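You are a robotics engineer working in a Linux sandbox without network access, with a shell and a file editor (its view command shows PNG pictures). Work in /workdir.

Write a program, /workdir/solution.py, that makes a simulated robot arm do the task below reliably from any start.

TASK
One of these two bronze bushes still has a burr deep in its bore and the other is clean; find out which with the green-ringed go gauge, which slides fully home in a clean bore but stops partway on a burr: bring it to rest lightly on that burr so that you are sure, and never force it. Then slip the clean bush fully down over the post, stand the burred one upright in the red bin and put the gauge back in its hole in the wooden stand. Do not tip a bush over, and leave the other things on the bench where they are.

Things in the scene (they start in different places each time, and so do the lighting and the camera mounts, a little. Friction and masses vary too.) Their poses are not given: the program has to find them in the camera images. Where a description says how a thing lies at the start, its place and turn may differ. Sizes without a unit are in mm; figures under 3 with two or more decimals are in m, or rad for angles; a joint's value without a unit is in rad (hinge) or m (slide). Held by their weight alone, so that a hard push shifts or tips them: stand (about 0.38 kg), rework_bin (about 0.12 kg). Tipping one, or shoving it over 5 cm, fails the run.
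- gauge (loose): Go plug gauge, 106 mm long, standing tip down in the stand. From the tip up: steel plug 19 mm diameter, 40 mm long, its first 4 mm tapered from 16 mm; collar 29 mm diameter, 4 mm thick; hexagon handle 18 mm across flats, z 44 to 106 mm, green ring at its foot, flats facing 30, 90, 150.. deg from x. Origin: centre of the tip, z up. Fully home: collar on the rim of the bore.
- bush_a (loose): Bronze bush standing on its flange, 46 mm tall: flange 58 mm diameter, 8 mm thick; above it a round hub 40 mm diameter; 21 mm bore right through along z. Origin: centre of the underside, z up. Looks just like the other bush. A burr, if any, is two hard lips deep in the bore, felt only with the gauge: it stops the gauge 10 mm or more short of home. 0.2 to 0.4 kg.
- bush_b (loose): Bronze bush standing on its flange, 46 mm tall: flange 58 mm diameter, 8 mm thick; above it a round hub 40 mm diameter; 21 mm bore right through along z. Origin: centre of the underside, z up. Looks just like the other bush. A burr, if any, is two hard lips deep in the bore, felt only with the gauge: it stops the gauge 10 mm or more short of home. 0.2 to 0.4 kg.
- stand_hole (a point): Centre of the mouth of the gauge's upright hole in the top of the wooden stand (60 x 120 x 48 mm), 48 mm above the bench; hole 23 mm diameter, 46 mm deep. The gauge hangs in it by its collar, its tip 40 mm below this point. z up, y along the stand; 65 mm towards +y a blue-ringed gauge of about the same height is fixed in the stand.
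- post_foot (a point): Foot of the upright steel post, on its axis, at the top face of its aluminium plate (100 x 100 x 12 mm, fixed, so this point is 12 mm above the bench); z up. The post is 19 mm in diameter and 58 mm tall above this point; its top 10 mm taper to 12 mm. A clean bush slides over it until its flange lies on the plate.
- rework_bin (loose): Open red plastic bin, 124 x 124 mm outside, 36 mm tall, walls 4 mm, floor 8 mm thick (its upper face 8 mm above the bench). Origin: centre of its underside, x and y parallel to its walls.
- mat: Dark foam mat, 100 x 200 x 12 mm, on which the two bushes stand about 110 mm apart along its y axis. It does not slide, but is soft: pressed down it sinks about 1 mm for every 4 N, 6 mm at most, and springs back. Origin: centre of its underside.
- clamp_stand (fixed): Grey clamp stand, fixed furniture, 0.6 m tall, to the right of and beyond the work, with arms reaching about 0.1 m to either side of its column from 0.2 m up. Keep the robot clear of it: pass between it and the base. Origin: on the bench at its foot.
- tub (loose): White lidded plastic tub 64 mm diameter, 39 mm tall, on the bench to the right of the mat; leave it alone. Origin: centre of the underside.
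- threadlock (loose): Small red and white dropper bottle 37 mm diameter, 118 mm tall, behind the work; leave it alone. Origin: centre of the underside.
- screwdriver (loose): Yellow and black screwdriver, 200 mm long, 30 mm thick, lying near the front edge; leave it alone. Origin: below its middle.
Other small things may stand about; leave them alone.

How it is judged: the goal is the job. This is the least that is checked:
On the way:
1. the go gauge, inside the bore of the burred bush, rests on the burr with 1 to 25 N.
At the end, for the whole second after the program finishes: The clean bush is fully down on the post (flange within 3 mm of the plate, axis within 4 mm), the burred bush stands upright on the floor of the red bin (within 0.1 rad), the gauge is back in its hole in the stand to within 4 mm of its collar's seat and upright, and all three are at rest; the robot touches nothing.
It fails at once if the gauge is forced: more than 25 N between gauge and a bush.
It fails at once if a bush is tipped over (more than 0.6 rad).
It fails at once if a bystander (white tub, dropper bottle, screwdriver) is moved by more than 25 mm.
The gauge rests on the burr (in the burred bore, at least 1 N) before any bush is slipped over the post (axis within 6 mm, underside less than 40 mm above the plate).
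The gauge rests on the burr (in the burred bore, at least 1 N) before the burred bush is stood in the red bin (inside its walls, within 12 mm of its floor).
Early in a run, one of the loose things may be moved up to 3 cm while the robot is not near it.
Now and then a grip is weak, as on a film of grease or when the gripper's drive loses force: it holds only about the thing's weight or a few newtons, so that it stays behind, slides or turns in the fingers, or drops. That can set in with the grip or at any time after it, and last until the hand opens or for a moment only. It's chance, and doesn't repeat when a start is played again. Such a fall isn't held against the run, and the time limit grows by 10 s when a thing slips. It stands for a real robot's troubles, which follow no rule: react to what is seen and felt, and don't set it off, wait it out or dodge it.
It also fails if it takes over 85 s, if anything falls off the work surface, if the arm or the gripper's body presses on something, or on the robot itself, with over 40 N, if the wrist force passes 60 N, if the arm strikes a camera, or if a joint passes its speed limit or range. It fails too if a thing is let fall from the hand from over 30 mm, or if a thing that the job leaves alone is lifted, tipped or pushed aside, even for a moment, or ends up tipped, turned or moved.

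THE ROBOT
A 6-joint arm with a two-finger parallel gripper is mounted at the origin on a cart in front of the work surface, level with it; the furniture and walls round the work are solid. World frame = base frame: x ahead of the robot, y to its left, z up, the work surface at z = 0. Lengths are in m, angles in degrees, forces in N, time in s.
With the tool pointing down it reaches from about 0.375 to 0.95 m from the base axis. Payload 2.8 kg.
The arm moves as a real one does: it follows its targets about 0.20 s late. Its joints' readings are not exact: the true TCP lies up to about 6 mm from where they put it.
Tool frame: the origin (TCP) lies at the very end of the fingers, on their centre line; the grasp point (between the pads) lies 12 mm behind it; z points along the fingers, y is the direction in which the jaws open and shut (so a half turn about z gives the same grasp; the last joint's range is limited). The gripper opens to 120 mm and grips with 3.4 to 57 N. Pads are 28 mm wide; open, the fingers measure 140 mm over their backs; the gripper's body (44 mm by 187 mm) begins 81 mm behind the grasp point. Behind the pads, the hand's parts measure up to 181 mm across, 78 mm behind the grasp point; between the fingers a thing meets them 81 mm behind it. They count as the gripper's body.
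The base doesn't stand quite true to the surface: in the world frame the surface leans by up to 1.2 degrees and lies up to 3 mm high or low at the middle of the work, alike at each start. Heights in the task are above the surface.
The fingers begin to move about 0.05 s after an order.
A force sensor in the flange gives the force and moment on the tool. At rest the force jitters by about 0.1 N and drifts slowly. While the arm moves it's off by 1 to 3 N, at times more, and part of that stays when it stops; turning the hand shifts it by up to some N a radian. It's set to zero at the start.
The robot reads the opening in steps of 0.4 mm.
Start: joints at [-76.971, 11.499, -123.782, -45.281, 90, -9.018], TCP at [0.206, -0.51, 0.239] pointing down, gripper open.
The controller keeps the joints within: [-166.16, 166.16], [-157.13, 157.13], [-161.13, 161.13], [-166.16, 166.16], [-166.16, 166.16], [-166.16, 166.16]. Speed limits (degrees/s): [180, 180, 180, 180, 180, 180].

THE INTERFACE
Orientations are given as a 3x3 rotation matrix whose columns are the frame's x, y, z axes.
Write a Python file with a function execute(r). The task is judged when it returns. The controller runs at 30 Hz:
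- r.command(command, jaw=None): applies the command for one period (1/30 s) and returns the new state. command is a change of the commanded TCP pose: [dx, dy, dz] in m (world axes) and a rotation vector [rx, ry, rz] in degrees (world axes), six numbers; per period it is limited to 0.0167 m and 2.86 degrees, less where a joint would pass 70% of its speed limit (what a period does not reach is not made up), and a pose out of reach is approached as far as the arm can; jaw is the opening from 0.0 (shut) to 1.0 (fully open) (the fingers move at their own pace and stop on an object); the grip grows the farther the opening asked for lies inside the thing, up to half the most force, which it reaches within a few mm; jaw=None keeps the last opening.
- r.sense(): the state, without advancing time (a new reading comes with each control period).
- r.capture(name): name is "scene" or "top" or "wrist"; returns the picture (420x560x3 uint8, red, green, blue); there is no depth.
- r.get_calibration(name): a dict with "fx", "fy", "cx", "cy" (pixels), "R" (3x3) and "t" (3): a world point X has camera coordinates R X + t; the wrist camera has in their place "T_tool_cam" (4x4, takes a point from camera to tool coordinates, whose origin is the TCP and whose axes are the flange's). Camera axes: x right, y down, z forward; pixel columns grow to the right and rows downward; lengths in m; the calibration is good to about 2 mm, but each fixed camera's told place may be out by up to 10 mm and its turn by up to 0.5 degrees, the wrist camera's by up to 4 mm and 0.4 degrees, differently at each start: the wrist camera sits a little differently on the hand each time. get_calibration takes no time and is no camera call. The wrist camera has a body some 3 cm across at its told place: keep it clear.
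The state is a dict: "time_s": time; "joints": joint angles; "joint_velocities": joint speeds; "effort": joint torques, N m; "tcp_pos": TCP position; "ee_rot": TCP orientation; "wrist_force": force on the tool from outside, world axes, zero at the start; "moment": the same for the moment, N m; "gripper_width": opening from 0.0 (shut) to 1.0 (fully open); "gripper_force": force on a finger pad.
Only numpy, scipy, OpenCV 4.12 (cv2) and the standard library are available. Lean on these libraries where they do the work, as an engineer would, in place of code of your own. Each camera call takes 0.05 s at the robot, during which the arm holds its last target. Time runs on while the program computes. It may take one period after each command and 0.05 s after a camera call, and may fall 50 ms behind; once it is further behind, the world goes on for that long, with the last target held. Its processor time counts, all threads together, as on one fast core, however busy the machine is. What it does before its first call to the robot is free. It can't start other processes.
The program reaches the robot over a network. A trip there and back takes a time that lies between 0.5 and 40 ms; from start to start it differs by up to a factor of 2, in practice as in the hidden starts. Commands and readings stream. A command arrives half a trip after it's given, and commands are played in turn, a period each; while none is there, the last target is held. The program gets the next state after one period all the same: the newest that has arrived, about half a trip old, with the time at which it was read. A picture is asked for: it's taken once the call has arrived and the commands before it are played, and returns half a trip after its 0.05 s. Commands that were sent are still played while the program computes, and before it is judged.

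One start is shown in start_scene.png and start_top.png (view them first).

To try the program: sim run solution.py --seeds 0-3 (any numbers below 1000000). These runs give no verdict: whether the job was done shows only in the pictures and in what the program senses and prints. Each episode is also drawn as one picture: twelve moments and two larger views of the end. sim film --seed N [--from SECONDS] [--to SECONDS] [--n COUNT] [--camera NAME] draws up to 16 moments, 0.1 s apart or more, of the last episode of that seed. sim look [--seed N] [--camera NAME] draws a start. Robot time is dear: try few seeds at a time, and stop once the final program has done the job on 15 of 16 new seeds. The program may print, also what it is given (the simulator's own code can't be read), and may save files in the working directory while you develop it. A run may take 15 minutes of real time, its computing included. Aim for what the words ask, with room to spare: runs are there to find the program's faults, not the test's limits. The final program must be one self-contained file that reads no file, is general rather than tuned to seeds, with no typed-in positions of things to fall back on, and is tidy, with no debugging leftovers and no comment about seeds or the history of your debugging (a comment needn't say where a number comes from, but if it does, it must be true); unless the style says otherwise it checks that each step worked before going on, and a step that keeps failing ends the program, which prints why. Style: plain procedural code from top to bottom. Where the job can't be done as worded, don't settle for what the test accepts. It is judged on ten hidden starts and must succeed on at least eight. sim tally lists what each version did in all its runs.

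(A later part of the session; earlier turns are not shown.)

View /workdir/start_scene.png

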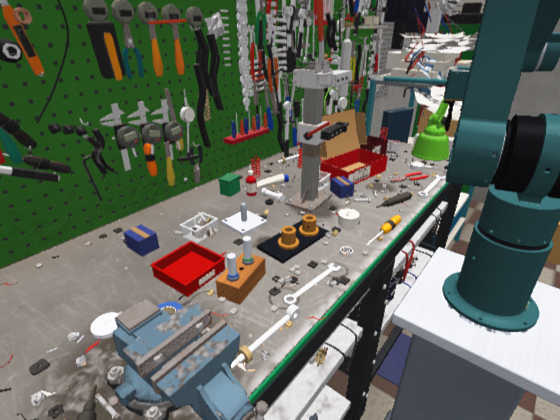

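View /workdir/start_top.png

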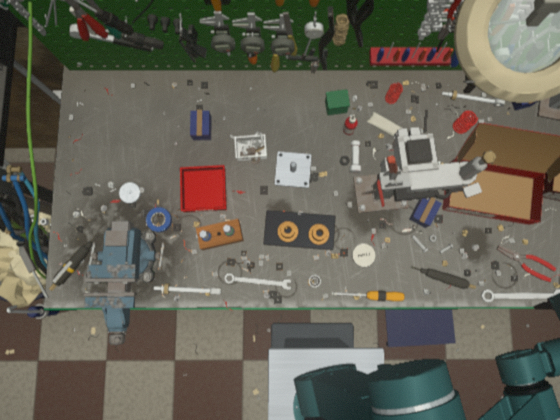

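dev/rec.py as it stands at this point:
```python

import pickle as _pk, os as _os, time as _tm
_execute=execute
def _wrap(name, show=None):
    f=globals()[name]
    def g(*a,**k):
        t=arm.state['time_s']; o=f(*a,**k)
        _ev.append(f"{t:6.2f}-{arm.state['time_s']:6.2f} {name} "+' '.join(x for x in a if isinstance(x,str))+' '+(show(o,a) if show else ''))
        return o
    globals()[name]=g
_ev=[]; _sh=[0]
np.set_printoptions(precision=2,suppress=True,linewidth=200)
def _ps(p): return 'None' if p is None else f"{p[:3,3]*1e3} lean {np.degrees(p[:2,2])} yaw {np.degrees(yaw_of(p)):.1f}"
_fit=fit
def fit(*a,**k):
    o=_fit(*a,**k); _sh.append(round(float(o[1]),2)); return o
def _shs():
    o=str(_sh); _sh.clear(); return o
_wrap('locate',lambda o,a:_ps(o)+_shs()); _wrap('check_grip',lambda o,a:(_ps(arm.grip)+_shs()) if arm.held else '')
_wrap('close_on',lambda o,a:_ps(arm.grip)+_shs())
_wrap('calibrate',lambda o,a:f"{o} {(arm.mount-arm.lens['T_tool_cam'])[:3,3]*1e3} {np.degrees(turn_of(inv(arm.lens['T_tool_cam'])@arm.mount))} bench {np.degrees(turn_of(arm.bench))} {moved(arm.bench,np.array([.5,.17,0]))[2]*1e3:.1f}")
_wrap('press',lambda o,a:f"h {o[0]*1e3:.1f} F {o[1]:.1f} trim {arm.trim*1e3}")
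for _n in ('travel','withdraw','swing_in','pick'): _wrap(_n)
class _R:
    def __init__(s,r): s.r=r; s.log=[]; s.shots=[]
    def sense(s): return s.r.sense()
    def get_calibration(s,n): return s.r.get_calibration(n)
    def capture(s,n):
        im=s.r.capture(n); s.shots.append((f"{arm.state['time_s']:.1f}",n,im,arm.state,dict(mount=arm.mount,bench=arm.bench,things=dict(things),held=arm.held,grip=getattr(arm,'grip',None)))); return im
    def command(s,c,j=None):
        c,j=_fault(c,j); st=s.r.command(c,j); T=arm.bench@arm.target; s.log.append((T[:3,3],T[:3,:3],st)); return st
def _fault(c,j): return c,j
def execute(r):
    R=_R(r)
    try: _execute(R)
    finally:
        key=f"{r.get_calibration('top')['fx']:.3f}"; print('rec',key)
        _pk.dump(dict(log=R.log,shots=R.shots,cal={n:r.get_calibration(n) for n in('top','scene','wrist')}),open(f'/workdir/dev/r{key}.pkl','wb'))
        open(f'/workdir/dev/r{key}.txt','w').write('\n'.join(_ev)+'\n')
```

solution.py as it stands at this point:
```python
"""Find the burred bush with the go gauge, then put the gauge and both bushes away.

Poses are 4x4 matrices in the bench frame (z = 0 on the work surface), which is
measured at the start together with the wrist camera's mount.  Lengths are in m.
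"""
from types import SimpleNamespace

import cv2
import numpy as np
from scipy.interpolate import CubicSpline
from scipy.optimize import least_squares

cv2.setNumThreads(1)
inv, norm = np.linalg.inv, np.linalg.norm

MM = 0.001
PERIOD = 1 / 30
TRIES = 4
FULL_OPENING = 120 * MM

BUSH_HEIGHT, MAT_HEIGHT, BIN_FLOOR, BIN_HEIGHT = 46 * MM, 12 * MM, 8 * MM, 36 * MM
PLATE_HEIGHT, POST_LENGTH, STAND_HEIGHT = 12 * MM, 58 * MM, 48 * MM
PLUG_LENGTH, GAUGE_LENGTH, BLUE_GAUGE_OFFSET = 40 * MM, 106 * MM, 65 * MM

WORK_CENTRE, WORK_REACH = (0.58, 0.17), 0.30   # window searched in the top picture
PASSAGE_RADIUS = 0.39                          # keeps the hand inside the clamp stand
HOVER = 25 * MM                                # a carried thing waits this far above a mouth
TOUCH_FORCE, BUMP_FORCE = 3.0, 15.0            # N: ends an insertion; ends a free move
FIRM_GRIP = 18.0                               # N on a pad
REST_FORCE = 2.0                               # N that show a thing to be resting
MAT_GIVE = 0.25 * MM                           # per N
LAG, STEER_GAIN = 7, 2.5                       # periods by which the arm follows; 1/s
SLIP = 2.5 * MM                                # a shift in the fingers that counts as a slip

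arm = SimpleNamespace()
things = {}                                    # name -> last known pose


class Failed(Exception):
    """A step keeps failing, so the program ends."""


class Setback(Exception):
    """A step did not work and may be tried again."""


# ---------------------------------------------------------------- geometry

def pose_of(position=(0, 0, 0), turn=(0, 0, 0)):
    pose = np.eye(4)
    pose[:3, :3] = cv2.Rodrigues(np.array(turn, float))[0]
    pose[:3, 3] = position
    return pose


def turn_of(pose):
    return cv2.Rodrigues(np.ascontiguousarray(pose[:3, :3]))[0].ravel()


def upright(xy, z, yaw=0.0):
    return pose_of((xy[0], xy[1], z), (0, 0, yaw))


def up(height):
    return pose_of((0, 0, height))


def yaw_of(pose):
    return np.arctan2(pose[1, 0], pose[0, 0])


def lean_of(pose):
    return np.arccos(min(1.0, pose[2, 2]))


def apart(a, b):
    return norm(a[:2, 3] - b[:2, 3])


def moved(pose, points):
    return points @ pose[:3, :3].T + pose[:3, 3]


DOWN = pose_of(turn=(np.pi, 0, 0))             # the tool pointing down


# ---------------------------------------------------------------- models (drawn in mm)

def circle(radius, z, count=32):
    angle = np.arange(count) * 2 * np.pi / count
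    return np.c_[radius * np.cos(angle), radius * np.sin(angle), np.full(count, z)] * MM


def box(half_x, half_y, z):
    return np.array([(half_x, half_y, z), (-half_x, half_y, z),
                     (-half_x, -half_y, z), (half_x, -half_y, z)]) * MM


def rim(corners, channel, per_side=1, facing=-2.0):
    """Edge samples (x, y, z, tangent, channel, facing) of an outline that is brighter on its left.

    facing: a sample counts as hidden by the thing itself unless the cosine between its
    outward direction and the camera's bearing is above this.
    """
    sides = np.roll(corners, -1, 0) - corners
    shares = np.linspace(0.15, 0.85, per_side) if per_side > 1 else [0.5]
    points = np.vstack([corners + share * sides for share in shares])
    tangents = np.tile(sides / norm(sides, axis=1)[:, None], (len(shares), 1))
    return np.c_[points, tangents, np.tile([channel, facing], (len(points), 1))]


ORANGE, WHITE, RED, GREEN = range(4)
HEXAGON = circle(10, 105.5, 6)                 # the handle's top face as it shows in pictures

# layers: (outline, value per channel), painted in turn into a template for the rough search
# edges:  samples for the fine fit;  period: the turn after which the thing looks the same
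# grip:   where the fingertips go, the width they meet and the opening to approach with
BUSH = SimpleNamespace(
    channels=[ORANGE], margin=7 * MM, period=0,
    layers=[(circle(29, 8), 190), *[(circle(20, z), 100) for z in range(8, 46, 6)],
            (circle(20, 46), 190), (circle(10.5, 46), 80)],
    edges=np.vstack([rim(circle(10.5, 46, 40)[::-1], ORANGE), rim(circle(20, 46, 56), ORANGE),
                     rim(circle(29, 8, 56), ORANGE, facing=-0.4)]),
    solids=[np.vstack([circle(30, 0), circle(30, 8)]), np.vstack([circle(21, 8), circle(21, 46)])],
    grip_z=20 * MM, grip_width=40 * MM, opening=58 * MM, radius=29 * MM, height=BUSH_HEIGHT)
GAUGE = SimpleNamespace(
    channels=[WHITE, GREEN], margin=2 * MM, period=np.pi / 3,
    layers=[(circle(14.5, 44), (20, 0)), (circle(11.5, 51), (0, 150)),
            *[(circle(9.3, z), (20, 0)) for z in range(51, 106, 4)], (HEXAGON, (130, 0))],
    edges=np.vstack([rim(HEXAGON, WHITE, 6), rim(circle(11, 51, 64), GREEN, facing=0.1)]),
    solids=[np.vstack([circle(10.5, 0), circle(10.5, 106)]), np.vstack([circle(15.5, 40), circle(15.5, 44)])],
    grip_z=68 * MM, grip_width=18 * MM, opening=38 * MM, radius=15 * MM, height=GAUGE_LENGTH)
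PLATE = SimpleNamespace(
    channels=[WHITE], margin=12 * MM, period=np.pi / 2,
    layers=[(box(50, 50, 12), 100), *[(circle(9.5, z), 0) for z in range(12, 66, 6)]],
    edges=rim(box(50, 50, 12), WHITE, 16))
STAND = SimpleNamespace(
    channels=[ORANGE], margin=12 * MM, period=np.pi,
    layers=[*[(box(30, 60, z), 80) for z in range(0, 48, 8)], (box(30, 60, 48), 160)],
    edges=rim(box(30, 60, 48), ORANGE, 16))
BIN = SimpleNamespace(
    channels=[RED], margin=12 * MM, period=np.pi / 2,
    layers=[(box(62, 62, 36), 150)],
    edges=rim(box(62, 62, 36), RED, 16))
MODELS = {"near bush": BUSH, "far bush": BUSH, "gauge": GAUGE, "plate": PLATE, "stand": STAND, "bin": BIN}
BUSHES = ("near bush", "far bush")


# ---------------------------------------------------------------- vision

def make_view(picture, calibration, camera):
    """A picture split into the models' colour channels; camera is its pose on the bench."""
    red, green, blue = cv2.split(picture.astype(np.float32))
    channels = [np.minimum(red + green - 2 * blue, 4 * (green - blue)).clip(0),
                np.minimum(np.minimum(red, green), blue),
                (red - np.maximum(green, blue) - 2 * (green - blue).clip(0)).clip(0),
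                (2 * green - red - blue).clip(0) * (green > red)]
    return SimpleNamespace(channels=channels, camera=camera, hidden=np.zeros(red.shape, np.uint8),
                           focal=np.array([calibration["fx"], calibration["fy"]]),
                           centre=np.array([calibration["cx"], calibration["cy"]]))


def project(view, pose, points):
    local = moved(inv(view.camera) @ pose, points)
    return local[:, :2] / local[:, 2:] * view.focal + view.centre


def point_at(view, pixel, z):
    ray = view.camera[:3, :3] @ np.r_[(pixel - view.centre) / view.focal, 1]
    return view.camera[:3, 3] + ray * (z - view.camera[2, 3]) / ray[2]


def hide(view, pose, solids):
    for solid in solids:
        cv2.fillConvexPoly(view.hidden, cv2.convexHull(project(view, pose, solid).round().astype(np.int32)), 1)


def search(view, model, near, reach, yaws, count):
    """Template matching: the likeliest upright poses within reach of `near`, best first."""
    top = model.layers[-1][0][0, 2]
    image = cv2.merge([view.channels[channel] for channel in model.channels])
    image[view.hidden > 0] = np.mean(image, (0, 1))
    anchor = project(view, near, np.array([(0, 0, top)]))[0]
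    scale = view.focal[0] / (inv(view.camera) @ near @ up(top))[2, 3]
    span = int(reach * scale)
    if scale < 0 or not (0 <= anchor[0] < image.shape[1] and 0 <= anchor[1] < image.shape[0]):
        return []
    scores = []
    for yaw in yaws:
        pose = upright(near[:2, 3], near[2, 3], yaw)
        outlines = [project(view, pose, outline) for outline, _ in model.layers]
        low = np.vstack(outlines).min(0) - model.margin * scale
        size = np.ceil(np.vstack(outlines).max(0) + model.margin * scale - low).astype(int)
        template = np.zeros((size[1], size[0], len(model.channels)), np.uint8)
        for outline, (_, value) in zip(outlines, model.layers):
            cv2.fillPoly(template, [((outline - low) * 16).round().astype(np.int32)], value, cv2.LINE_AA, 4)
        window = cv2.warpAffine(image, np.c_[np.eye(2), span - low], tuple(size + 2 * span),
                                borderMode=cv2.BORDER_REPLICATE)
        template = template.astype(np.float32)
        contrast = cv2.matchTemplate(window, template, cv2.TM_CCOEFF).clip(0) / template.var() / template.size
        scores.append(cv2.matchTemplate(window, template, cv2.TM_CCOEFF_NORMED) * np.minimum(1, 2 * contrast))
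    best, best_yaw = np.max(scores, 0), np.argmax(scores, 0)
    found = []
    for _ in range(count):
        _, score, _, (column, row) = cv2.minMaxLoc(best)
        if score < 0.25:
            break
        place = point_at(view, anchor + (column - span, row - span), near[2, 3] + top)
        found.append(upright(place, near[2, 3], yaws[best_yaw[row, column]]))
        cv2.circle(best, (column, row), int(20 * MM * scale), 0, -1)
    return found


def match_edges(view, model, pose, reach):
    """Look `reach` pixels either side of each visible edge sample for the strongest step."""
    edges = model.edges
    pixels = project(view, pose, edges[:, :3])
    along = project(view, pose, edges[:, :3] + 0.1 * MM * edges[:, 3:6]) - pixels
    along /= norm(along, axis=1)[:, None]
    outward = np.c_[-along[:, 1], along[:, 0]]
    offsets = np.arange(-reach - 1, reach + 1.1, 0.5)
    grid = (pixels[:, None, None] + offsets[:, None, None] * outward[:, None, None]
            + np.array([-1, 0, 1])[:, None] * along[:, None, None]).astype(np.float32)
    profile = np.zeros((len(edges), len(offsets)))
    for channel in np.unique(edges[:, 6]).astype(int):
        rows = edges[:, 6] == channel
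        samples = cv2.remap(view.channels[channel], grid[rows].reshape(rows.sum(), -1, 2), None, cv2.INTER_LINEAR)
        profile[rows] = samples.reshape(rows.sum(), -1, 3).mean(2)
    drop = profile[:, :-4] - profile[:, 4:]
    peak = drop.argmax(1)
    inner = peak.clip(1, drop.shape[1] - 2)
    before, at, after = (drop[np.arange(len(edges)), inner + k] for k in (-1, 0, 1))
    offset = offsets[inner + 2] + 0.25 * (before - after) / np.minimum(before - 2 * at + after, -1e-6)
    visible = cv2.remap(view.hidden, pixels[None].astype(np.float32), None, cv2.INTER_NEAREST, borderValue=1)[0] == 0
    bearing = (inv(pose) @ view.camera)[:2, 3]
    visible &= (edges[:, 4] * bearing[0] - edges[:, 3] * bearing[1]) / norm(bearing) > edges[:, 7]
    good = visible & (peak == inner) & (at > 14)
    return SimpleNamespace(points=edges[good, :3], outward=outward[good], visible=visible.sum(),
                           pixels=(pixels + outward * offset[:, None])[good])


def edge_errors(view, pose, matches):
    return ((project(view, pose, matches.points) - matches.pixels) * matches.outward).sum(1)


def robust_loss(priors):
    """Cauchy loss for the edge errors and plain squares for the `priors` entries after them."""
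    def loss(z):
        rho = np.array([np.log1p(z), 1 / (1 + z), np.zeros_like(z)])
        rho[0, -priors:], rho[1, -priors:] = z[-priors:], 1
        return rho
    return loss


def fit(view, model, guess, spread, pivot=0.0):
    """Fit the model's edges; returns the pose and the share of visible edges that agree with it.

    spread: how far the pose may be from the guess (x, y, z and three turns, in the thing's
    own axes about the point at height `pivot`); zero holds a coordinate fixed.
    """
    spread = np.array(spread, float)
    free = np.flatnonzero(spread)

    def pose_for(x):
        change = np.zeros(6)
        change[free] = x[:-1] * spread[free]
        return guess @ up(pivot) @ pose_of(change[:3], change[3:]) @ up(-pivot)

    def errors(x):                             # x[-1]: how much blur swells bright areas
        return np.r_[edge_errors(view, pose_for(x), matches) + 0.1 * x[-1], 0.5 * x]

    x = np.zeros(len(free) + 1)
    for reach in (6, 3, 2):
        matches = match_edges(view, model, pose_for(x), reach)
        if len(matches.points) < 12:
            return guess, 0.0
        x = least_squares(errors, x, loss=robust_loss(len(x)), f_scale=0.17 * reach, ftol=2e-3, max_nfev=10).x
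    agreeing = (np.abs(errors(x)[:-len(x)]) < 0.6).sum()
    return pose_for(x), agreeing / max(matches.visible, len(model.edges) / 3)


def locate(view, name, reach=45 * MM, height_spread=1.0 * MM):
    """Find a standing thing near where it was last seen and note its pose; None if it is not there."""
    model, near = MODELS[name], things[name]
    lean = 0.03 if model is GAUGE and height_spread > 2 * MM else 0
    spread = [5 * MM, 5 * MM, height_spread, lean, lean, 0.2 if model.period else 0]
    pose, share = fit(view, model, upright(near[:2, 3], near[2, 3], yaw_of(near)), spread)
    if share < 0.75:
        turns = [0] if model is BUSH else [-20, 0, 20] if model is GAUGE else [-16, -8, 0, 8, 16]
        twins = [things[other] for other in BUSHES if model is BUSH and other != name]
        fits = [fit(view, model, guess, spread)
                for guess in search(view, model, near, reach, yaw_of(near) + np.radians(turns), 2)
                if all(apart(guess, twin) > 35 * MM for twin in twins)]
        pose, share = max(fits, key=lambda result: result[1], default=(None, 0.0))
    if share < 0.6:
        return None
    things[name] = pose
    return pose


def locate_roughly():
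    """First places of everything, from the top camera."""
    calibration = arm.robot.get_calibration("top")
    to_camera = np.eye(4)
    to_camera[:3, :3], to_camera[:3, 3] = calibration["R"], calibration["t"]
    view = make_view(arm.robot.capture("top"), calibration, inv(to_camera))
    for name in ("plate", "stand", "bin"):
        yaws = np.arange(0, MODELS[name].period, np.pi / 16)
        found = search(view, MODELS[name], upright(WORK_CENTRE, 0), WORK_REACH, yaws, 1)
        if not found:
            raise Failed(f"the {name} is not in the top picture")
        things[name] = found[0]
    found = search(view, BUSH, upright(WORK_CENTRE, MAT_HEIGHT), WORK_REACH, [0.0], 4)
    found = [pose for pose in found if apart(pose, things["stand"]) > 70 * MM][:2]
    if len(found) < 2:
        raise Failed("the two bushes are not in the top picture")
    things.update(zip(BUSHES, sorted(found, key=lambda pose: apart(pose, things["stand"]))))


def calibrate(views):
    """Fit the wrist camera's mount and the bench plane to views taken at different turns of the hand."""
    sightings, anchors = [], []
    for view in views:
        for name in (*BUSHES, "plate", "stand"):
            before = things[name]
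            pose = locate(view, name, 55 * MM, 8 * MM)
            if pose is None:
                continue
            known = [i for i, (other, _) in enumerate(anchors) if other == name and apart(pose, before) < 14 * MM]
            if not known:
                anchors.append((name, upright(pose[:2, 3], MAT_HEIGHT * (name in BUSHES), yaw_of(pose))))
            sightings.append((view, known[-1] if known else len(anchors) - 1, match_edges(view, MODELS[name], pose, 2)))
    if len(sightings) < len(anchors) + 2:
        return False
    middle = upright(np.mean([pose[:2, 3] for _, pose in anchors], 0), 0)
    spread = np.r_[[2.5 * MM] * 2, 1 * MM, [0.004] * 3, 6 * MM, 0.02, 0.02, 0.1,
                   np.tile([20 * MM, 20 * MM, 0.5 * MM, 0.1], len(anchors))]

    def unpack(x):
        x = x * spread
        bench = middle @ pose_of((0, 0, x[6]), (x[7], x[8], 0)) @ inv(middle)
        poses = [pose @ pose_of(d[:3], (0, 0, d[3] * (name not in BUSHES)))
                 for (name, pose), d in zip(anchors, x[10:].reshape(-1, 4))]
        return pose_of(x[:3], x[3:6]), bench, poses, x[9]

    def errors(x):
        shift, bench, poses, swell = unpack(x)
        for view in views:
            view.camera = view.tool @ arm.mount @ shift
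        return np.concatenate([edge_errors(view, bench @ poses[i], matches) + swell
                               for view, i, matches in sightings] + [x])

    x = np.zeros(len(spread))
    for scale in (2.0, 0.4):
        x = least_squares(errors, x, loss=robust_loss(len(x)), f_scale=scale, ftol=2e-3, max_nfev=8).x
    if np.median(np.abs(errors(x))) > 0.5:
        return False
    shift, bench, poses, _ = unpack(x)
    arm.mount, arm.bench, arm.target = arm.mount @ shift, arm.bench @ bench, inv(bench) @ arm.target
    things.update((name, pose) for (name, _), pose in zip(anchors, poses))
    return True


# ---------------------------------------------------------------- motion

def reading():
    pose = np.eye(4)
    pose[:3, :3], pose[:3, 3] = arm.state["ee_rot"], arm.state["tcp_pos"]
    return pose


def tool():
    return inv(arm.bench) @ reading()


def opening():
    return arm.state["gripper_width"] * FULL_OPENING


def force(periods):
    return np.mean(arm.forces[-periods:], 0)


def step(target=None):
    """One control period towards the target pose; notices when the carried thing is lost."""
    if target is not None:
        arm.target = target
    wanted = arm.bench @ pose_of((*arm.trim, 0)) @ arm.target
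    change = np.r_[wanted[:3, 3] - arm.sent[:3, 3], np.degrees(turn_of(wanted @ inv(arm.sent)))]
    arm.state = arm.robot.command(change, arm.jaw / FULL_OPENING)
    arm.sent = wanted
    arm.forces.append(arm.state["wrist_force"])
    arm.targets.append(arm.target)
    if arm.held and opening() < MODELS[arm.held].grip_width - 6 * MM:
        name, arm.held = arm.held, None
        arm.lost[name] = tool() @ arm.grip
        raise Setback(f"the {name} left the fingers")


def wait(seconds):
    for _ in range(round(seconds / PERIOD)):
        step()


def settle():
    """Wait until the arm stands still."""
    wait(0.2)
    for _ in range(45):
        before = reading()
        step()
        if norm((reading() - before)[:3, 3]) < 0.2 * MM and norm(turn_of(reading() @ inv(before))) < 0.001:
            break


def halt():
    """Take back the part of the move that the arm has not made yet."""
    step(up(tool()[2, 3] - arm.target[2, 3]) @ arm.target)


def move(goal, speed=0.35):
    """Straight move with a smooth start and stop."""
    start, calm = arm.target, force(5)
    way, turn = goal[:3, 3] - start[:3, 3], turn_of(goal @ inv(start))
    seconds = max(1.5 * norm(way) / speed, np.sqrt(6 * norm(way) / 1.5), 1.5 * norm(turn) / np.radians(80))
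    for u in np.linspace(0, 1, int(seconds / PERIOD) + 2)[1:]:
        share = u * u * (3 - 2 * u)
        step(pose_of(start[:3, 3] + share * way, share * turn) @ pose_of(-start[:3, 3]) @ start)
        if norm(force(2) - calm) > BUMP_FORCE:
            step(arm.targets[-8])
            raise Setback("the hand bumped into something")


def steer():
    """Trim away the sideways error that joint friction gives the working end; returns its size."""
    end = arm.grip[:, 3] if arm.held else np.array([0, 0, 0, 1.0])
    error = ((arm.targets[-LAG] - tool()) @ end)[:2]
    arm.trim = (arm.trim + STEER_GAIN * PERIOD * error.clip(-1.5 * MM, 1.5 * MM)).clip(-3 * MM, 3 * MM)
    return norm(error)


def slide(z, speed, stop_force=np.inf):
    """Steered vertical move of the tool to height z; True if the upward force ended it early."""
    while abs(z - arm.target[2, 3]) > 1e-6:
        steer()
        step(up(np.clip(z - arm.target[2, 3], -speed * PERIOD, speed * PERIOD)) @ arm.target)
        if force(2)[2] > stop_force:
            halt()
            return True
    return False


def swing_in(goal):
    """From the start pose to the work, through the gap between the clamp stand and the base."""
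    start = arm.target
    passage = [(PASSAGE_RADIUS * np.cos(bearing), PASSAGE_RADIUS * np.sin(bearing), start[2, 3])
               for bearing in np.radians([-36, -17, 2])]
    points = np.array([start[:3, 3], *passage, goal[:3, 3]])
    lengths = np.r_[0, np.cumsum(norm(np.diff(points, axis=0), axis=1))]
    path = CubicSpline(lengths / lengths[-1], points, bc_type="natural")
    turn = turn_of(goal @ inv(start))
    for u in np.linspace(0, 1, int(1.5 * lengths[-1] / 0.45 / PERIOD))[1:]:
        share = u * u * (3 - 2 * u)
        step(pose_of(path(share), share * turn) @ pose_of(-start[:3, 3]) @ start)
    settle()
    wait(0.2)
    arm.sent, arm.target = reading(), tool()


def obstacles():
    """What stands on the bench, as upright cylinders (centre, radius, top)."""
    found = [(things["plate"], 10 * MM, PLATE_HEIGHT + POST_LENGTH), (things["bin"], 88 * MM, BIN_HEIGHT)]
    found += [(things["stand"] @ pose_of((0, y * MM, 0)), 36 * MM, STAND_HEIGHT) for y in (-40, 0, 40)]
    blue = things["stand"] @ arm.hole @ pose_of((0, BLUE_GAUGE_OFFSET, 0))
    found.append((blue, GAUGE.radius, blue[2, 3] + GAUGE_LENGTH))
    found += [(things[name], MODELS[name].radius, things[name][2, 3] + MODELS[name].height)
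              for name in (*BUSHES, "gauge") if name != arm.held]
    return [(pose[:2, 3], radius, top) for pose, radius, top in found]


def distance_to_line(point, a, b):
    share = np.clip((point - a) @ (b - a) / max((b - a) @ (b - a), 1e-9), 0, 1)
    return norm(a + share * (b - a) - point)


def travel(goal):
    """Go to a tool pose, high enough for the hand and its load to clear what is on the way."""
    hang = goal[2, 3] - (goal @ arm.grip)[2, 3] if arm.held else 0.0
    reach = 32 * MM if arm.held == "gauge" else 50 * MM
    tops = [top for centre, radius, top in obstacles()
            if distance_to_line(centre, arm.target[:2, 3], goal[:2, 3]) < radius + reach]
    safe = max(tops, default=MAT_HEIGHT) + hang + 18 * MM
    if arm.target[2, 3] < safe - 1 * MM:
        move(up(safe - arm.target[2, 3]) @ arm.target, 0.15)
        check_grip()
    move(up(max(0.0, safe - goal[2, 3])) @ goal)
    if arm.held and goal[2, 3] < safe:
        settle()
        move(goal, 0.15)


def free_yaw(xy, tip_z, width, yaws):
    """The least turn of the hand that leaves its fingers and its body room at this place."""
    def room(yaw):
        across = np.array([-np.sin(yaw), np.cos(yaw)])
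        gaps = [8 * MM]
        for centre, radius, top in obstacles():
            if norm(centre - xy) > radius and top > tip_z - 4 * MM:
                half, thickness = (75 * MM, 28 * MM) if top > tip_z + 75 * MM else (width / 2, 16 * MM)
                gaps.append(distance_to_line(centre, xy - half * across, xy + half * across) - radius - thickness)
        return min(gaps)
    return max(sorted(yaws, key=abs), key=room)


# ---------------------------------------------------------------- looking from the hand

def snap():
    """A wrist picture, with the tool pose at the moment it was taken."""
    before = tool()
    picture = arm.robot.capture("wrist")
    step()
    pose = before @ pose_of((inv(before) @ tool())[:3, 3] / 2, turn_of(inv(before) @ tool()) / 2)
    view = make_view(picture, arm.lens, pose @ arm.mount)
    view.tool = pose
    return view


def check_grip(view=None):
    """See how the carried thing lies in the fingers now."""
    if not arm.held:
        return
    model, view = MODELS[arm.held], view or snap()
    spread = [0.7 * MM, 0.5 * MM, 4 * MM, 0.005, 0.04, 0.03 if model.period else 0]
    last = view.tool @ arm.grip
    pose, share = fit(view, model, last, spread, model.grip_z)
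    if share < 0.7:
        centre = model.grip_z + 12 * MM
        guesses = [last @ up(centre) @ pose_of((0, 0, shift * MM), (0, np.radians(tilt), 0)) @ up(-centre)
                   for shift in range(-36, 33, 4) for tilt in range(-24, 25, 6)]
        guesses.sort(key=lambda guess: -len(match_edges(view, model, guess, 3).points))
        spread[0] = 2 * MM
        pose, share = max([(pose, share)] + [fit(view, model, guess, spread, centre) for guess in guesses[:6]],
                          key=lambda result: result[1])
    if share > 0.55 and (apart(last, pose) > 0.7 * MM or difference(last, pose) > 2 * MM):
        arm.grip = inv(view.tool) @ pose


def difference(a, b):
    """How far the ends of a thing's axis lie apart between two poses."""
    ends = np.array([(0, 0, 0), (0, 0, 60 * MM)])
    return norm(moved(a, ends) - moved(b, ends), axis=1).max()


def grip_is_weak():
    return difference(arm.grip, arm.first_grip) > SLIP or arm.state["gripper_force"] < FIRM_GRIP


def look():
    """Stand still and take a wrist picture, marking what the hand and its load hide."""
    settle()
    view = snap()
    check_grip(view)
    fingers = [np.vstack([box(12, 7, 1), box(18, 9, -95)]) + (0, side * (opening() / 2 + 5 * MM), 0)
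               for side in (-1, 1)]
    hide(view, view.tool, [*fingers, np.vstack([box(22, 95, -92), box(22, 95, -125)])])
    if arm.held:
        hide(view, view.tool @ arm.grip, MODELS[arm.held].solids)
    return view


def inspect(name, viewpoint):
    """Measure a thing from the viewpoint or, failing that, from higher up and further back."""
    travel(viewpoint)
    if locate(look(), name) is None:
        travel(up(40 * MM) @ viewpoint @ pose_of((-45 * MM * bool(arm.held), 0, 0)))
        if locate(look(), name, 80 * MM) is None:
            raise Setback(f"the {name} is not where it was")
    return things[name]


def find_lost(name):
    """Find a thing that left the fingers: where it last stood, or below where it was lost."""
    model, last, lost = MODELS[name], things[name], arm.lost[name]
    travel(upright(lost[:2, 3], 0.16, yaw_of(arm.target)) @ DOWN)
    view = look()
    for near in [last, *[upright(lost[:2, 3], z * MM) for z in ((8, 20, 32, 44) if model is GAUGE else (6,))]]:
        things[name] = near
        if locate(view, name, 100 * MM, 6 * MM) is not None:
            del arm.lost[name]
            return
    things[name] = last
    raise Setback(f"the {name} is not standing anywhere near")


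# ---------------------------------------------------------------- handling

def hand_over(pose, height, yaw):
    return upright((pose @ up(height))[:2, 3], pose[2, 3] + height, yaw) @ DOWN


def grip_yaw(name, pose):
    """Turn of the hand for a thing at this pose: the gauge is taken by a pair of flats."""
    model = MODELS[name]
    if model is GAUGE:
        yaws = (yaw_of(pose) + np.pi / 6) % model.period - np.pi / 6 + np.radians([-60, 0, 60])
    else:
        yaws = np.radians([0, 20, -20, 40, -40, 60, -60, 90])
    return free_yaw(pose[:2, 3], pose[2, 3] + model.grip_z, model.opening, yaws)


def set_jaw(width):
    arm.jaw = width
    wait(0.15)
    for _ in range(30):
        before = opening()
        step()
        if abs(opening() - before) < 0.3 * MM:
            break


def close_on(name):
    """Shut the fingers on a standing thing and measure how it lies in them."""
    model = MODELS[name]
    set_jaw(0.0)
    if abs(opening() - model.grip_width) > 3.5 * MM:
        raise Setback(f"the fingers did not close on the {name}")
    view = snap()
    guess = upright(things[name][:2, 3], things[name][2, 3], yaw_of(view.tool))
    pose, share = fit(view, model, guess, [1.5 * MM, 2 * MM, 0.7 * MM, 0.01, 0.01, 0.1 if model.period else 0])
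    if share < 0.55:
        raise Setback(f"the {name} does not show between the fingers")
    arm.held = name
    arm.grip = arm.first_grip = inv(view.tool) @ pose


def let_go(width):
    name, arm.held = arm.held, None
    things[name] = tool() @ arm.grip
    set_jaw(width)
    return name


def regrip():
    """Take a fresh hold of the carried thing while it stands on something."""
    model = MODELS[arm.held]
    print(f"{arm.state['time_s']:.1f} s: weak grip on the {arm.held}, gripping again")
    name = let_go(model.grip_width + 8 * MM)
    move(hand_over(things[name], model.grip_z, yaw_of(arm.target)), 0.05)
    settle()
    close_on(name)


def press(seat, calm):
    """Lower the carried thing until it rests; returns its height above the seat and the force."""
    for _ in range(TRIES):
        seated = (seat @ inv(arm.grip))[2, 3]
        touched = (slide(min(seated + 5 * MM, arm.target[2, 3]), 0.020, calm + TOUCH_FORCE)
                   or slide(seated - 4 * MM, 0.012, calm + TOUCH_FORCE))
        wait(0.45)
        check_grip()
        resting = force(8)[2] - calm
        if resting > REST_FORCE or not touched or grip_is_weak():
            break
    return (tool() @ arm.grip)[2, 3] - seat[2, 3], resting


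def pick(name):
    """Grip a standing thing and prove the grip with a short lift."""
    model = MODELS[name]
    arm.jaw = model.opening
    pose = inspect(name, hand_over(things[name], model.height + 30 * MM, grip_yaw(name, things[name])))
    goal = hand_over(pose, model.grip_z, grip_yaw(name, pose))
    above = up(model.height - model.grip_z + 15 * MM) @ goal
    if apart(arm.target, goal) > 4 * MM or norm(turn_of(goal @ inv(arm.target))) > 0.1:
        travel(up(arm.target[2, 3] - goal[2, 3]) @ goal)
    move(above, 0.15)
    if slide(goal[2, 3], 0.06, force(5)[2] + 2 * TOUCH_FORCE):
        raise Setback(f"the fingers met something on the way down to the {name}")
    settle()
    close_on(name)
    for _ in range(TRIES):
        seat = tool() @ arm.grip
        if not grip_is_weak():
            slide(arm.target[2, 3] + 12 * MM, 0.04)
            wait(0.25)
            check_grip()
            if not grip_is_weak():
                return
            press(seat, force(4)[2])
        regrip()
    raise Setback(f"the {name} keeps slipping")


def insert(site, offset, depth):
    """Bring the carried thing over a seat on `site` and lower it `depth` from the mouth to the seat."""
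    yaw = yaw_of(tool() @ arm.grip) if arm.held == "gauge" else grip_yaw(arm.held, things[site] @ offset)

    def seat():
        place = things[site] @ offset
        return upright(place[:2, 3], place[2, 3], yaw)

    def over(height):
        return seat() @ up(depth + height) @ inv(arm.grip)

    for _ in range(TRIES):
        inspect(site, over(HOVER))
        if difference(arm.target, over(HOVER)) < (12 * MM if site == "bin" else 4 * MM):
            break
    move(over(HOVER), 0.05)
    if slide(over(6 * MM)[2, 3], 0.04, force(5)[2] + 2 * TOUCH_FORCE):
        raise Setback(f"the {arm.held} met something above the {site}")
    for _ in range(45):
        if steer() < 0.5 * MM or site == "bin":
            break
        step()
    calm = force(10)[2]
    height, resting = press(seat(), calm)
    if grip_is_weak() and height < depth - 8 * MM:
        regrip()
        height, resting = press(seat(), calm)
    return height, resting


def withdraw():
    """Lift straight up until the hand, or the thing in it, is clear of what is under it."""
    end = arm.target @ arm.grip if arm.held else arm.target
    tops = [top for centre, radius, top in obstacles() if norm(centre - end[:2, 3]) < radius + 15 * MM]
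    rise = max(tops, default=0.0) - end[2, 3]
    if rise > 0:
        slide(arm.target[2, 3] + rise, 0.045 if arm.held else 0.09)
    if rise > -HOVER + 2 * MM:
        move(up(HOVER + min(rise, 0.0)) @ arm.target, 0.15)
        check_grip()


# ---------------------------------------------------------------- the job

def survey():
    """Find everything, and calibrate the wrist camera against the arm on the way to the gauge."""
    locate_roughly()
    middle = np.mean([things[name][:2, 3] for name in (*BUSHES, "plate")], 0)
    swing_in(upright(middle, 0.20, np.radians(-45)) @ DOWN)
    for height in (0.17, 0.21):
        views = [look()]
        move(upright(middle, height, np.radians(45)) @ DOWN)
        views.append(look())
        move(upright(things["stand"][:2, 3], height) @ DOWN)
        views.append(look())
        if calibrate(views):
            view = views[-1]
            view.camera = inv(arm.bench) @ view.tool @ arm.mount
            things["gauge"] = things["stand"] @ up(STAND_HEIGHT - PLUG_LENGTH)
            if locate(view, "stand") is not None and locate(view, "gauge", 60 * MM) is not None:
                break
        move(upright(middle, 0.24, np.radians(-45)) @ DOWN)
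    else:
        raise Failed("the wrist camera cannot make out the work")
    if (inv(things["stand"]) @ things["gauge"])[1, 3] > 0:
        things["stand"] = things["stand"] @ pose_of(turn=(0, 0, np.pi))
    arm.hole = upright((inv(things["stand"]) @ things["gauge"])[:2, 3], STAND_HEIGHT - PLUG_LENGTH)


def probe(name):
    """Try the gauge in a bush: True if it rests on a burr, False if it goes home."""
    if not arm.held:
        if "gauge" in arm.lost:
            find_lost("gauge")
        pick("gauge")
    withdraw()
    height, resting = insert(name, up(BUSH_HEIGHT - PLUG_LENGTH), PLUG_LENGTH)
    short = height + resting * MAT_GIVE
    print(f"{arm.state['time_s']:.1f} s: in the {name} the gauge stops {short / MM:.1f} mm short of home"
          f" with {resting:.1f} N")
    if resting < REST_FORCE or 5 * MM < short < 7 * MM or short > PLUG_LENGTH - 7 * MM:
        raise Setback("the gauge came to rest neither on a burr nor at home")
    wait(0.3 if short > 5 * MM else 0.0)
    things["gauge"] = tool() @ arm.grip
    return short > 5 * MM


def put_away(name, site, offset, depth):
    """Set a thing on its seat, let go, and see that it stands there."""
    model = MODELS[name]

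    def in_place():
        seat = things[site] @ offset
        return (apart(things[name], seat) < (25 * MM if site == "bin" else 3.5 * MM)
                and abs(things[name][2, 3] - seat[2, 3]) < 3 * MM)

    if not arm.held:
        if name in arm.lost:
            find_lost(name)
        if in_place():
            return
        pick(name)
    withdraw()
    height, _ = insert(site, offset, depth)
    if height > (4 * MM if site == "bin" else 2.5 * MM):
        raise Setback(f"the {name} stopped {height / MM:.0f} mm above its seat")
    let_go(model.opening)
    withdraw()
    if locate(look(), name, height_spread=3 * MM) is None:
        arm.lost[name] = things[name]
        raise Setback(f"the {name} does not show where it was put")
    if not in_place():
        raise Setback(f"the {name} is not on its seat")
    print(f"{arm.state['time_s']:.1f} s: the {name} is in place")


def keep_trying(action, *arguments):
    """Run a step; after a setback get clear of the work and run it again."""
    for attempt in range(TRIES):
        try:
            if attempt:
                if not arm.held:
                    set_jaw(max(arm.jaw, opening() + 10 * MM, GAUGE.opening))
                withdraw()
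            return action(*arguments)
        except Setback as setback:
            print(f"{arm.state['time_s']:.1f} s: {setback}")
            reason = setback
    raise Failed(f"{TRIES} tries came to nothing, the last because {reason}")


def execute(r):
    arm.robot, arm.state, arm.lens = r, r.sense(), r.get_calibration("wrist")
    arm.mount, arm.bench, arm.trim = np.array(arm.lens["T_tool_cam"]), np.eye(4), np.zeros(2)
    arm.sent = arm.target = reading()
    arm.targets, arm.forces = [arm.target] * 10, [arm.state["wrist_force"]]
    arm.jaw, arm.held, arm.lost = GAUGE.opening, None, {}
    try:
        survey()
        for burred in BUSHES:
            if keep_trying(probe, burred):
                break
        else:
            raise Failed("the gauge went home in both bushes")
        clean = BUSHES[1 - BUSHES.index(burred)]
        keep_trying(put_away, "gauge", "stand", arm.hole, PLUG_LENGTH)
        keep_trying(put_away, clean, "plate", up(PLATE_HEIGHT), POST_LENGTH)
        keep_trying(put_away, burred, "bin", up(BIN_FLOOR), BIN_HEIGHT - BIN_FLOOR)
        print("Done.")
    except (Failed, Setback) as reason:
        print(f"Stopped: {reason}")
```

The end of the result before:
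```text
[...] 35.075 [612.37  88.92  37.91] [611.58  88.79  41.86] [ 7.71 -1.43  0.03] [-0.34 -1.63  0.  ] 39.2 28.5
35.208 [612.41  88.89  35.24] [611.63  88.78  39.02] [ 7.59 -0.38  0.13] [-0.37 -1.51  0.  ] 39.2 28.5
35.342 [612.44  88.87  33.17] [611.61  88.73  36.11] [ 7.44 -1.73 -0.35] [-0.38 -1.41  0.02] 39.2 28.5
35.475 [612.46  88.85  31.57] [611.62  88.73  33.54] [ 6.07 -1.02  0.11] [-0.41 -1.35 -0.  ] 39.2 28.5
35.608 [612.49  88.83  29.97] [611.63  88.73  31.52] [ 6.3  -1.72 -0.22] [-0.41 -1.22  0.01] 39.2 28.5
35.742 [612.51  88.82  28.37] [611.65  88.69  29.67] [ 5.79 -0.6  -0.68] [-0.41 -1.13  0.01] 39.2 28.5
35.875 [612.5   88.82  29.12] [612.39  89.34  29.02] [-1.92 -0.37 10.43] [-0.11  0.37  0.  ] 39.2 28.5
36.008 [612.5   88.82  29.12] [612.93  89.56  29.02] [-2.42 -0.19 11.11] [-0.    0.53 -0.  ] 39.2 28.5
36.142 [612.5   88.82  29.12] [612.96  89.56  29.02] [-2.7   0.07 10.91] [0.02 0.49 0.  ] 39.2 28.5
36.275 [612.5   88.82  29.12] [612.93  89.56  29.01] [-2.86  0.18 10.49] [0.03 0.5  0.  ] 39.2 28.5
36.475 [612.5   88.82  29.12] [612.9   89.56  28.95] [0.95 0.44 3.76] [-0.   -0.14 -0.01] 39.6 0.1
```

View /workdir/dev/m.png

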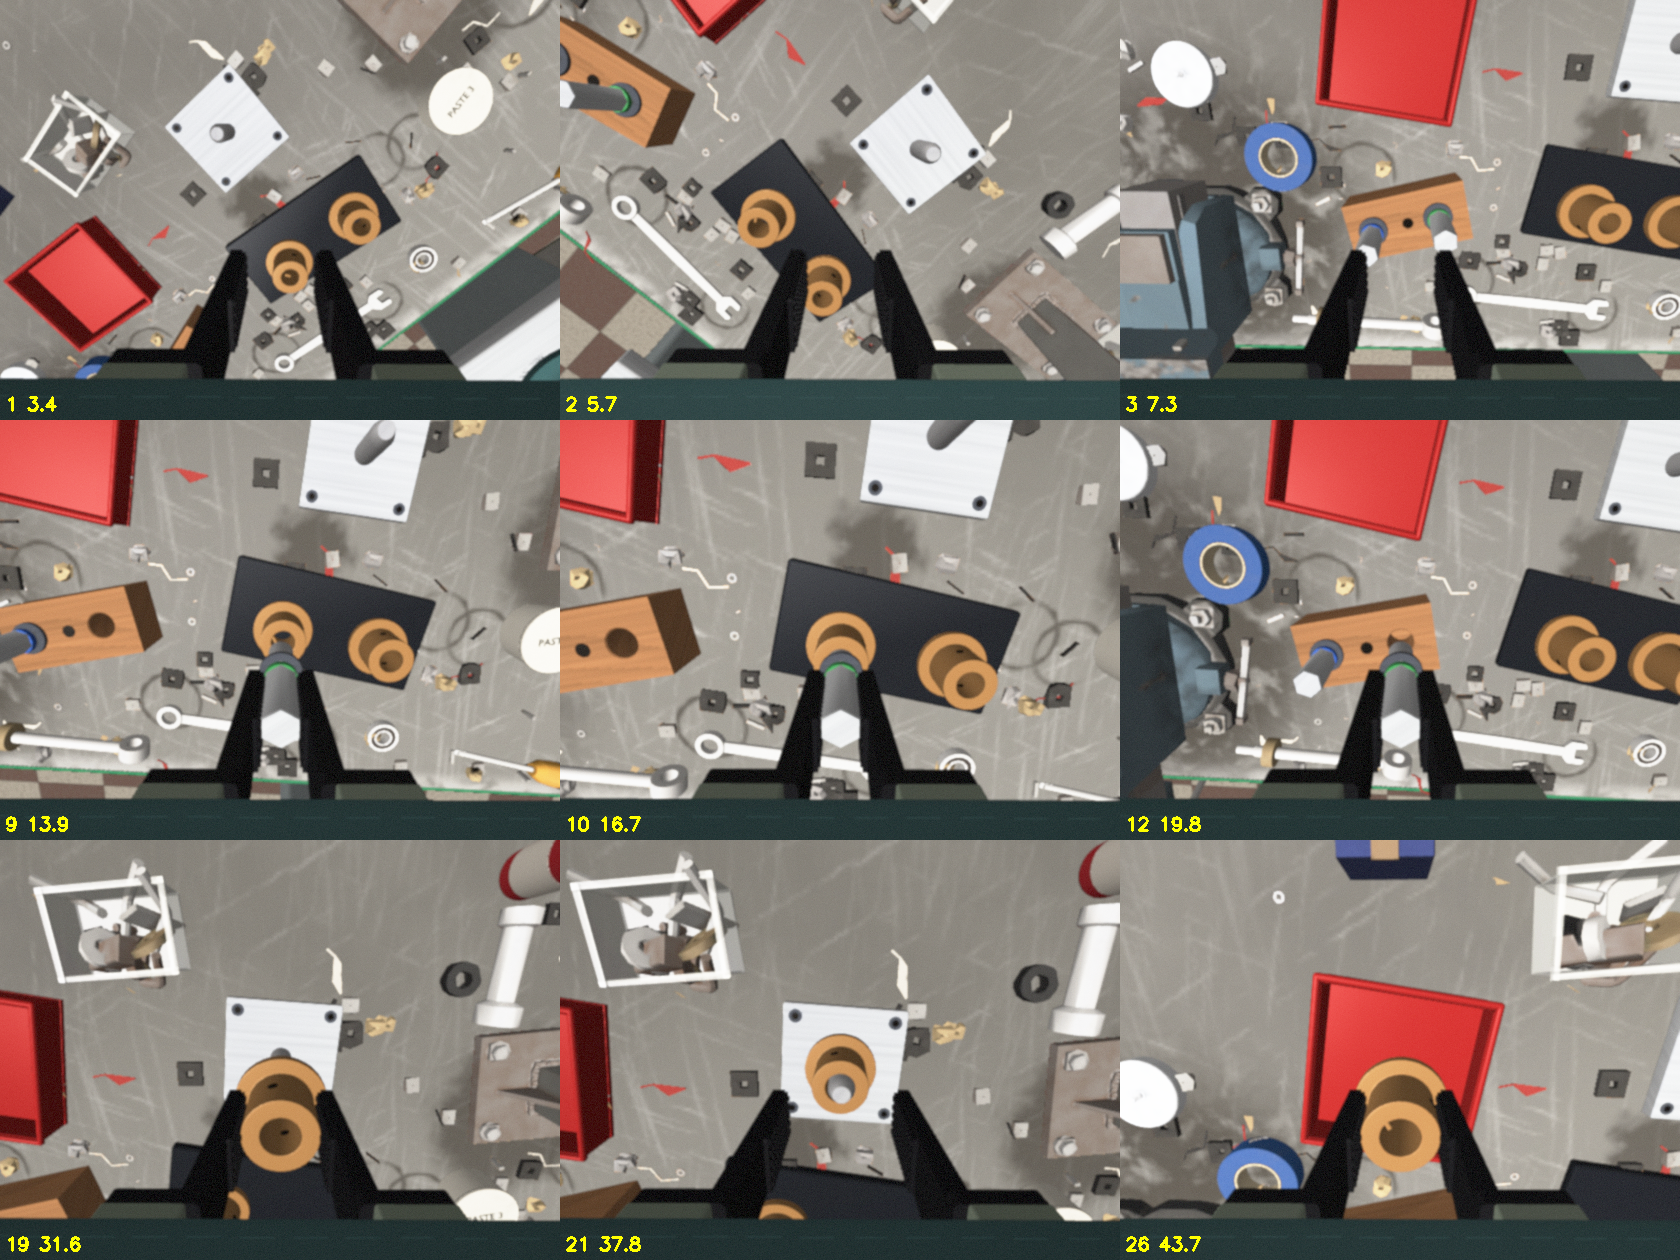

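```bash
cd /workdir; cat > dev/ed.py <<'E'
s=open('/workdir/solution.py').read()
def rep(a,b,n=1):
    global s
    assert s.count(a)>=1,a
    s=s.replace(a,b)
def cut(a,b,new):
    global s
    i=s.index(a); j=s.index(b,i); s=s[:i]+new+s[j:]
def save(): open('/workdir/solution.py','w').write(s)
E
python3 - <<'E'
exec(open('/workdir/dev/ed.py').read())
rep("edges=rim(box(62, 62, 36), RED, 16))","edges=rim(box(63.6, 63.6, 36), RED, 16))    # its lip stands proud of the walls")
rep("edges=rim(box(50, 50, 12), WHITE, 16))","edges=rim(box(49.7, 49.7, 12), WHITE, 16))  # the lit face shows a little under size")
rep("LAG, STEER_GAIN = 7, 2.5                       # periods by which the arm follows; 1/s",
"LAG = 7                                        # periods by which the arm follows its target\nSTEER_GAIN, STEER_LEAK = 5.0, 2.5              # 1/s\nSIDE_GIVE = 0.25 * MM                          # per N of sideways force while inserting")
cut("def steer","def swing_in",'''def steer(calm=None):
    """Trim away the sideways error that joint friction gives the working end; returns its size.

    Given the force of the free-hanging load, it also gives way to sideways forces.
    """
    end = arm.grip[:, 3] if arm.held else np.array([0, 0, 0, 1.0])
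    error = ((arm.targets[-LAG] - tool()) @ end)[:2]
    side = np.zeros(2) if calm is None else (force(3) - calm)[:2]
    pull = (error + SIDE_GIVE * (side - side.clip(-1, 1))).clip(-1.5 * MM, 1.5 * MM)
    arm.trim = arm.trim + PERIOD * (STEER_GAIN * pull - STEER_LEAK * arm.trim)
    return norm(error)


def slide(z, speed, calm=None, stop_force=np.inf):
    """Steered vertical move of the tool to height z; True if an upward force over `calm` ended it."""
    while abs(z - arm.target[2, 3]) > 1e-6:
        steer(calm)
        step(up(np.clip(z - arm.target[2, 3], -speed * PERIOD, speed * PERIOD)) @ arm.target)
        if calm is not None and (force(2) - calm)[2] > stop_force:
            halt()
            return True
    return False


''')
rep("0.020, calm + TOUCH_FORCE)","0.020, calm, TOUCH_FORCE)")
rep("slide(seated - 4 * MM, 0.012, calm + TOUCH_FORCE)","slide(seated - 6 * MM, 0.012, calm, TOUCH_FORCE)")
rep("force(8)[2] - calm","(force(8) - calm)[2]")
rep("force(5)[2] + 2 * TOUCH_FORCE","force(5), 2 * TOUCH_FORCE")
rep("press(seat, force(4)[2])","press(seat, force(4))")
rep("calm = force(10)[2]","calm = force(10)")
rep("        share = u * u * (3 - 2 * u)\n        step(pose_of(start[:3, 3] + share","        share = u * u * (3 - 2 * u)\n        arm.trim = arm.trim * (1 - STEER_LEAK * PERIOD)\n        step(pose_of(start[:3, 3] + share")
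rep("and abs(things[name][2, 3] - seat[2, 3]) < 3 * MM)","and -7 * MM < things[name][2, 3] - seat[2, 3] < 4 * MM)")
save()
r=open('/workdir/dev/rec.py').read()
r=r.replace("for _n in (","""_slide=slide
def slide(z,v,*a):
    n=len(arm.robot.log); t=arm.state['time_s']; f0=force(4); o=_slide(z,v,*a); L=arm.robot.log[n:]
    if L:
        end=arm.grip[:,3] if arm.held else np.array([0,0,0,1.]); E=[]
        for k,(p,R,s) in enumerate(L):
            T=np.eye(4); T[:3,:3]=s['ee_rot']; T[:3,3]=s['tcp_pos']; E.append(norm(((arm.target-inv(arm.bench)@T)@end)[:2])*1e3)
        F=np.array([s['wrist_force'] for p,R,s in L])-f0
        _ev.append(f"{t:6.2f}-{arm.state['time_s']:6.2f}    slide v{v} {o} err max {max(E):.1f} end {E[-1]:.1f} side {norm(F[:,:2],axis=1).max():.1f} Fz {F[:,2].min():.1f}..{F[:,2].max():.1f} grip {min(s['gripper_force'] for p,R,s in L):.0f}")
    return o
for _n in (""").replace("""key=f"{r.get_calibration('top')['fx']:.3f}";""","""key=f"{abs(r.get_calibration('top')['t'][0])*1e5:.0f}";""")
open('/workdir/dev/rec.py','w').write(r)
E
rm dev/r4*; cat solution.py dev/rec.py > dev/run.py; sim run dev/run.py --seeds 3-6
```

```text
seed 3: ran (51.25 s, 0.31 s of it while the program computed)
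  peaks (forces smoothed over 0.04 s; joint_speed as a share of its limit): {'wrist_N': 14.84, 'joint_speed': 0.55}
  printed:
    16.7 s: in the near bush the gauge stops 17.0 mm short of home with 7.8 N
    25.3 s: the gauge is in place
    38.4 s: the far bush is in place
    49.9 s: the near bush is in place
    Done.
    rec 9516
seed 4: ran (51.09 s, 0.38 s of it while the program computed)
  peaks (forces smoothed over 0.04 s; joint_speed as a share of its limit): {'wrist_N': 14.21, 'joint_speed': 0.52}
  printed:
    16.9 s: in the near bush the gauge stops 18.4 mm short of home with 7.9 N
    25.4 s: the gauge is not on its seat
    34.4 s: the gauge stopped 3 mm above its seat
    41.3 s: weak grip on the gauge, gripping again
    43.3 s: the gauge stopped 3 mm above its seat
    49.7 s: the gauge stopped 3 mm above its seat
    Stopped: 4 tries came to nothing, the last because the gauge stopped 3 mm above its seat
    rec 10530
seed 5: ran (59.96 s, 0.32 s of it while the program computed)
  peaks (forces smoothed over 0.04 s; joint_speed as a share of its limit): {'wrist_N': 18.31, 'joint_speed': 0.55}
  printed:
    17.9 s: in the near bush the gauge stops -0.9 mm short of home with 5.5 N
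    23.3 s: in the far bush the gauge stops 18.7 mm short of home with 6.9 N
    33.2 s: the gauge is in place
    45.9 s: the near bush is in place
    58.6 s: the far bush is in place
    Done.
    rec 10105
seed 6: stopped at 49.62 s: the arm or the gripper's body pressed on something with over 40 N (gripper body/arm wrist3 on clamp_stand_c18) (49.62 s, 0.34 s of it while the program computed)
  peaks (forces smoothed over 0.04 s; joint_speed as a share of its limit): {'wrist_N': 40.1, 'joint_speed': 0.72}
  printed:
    18.2 s: in the near bush the gauge stops 0.0 mm short of home with 6.9 N
    23.7 s: in the far bush the gauge stops 18.3 mm short of home with 7.6 N
    29.4 s: the gauge stopped 40 mm above its seat
    35.8 s: the gauge is in place
    48.8 s: the near bush is in place
seed 3 drawn, picture: /workdir/pics/film_8_3.png
seed 4 drawn, picture: /workdir/pics/film_8_4.png
seed 5 drawn, picture: /workdir/pics/film_8_5.png
seed 6 drawn, picture: /workdir/pics/film_8_6.png
4 run
```

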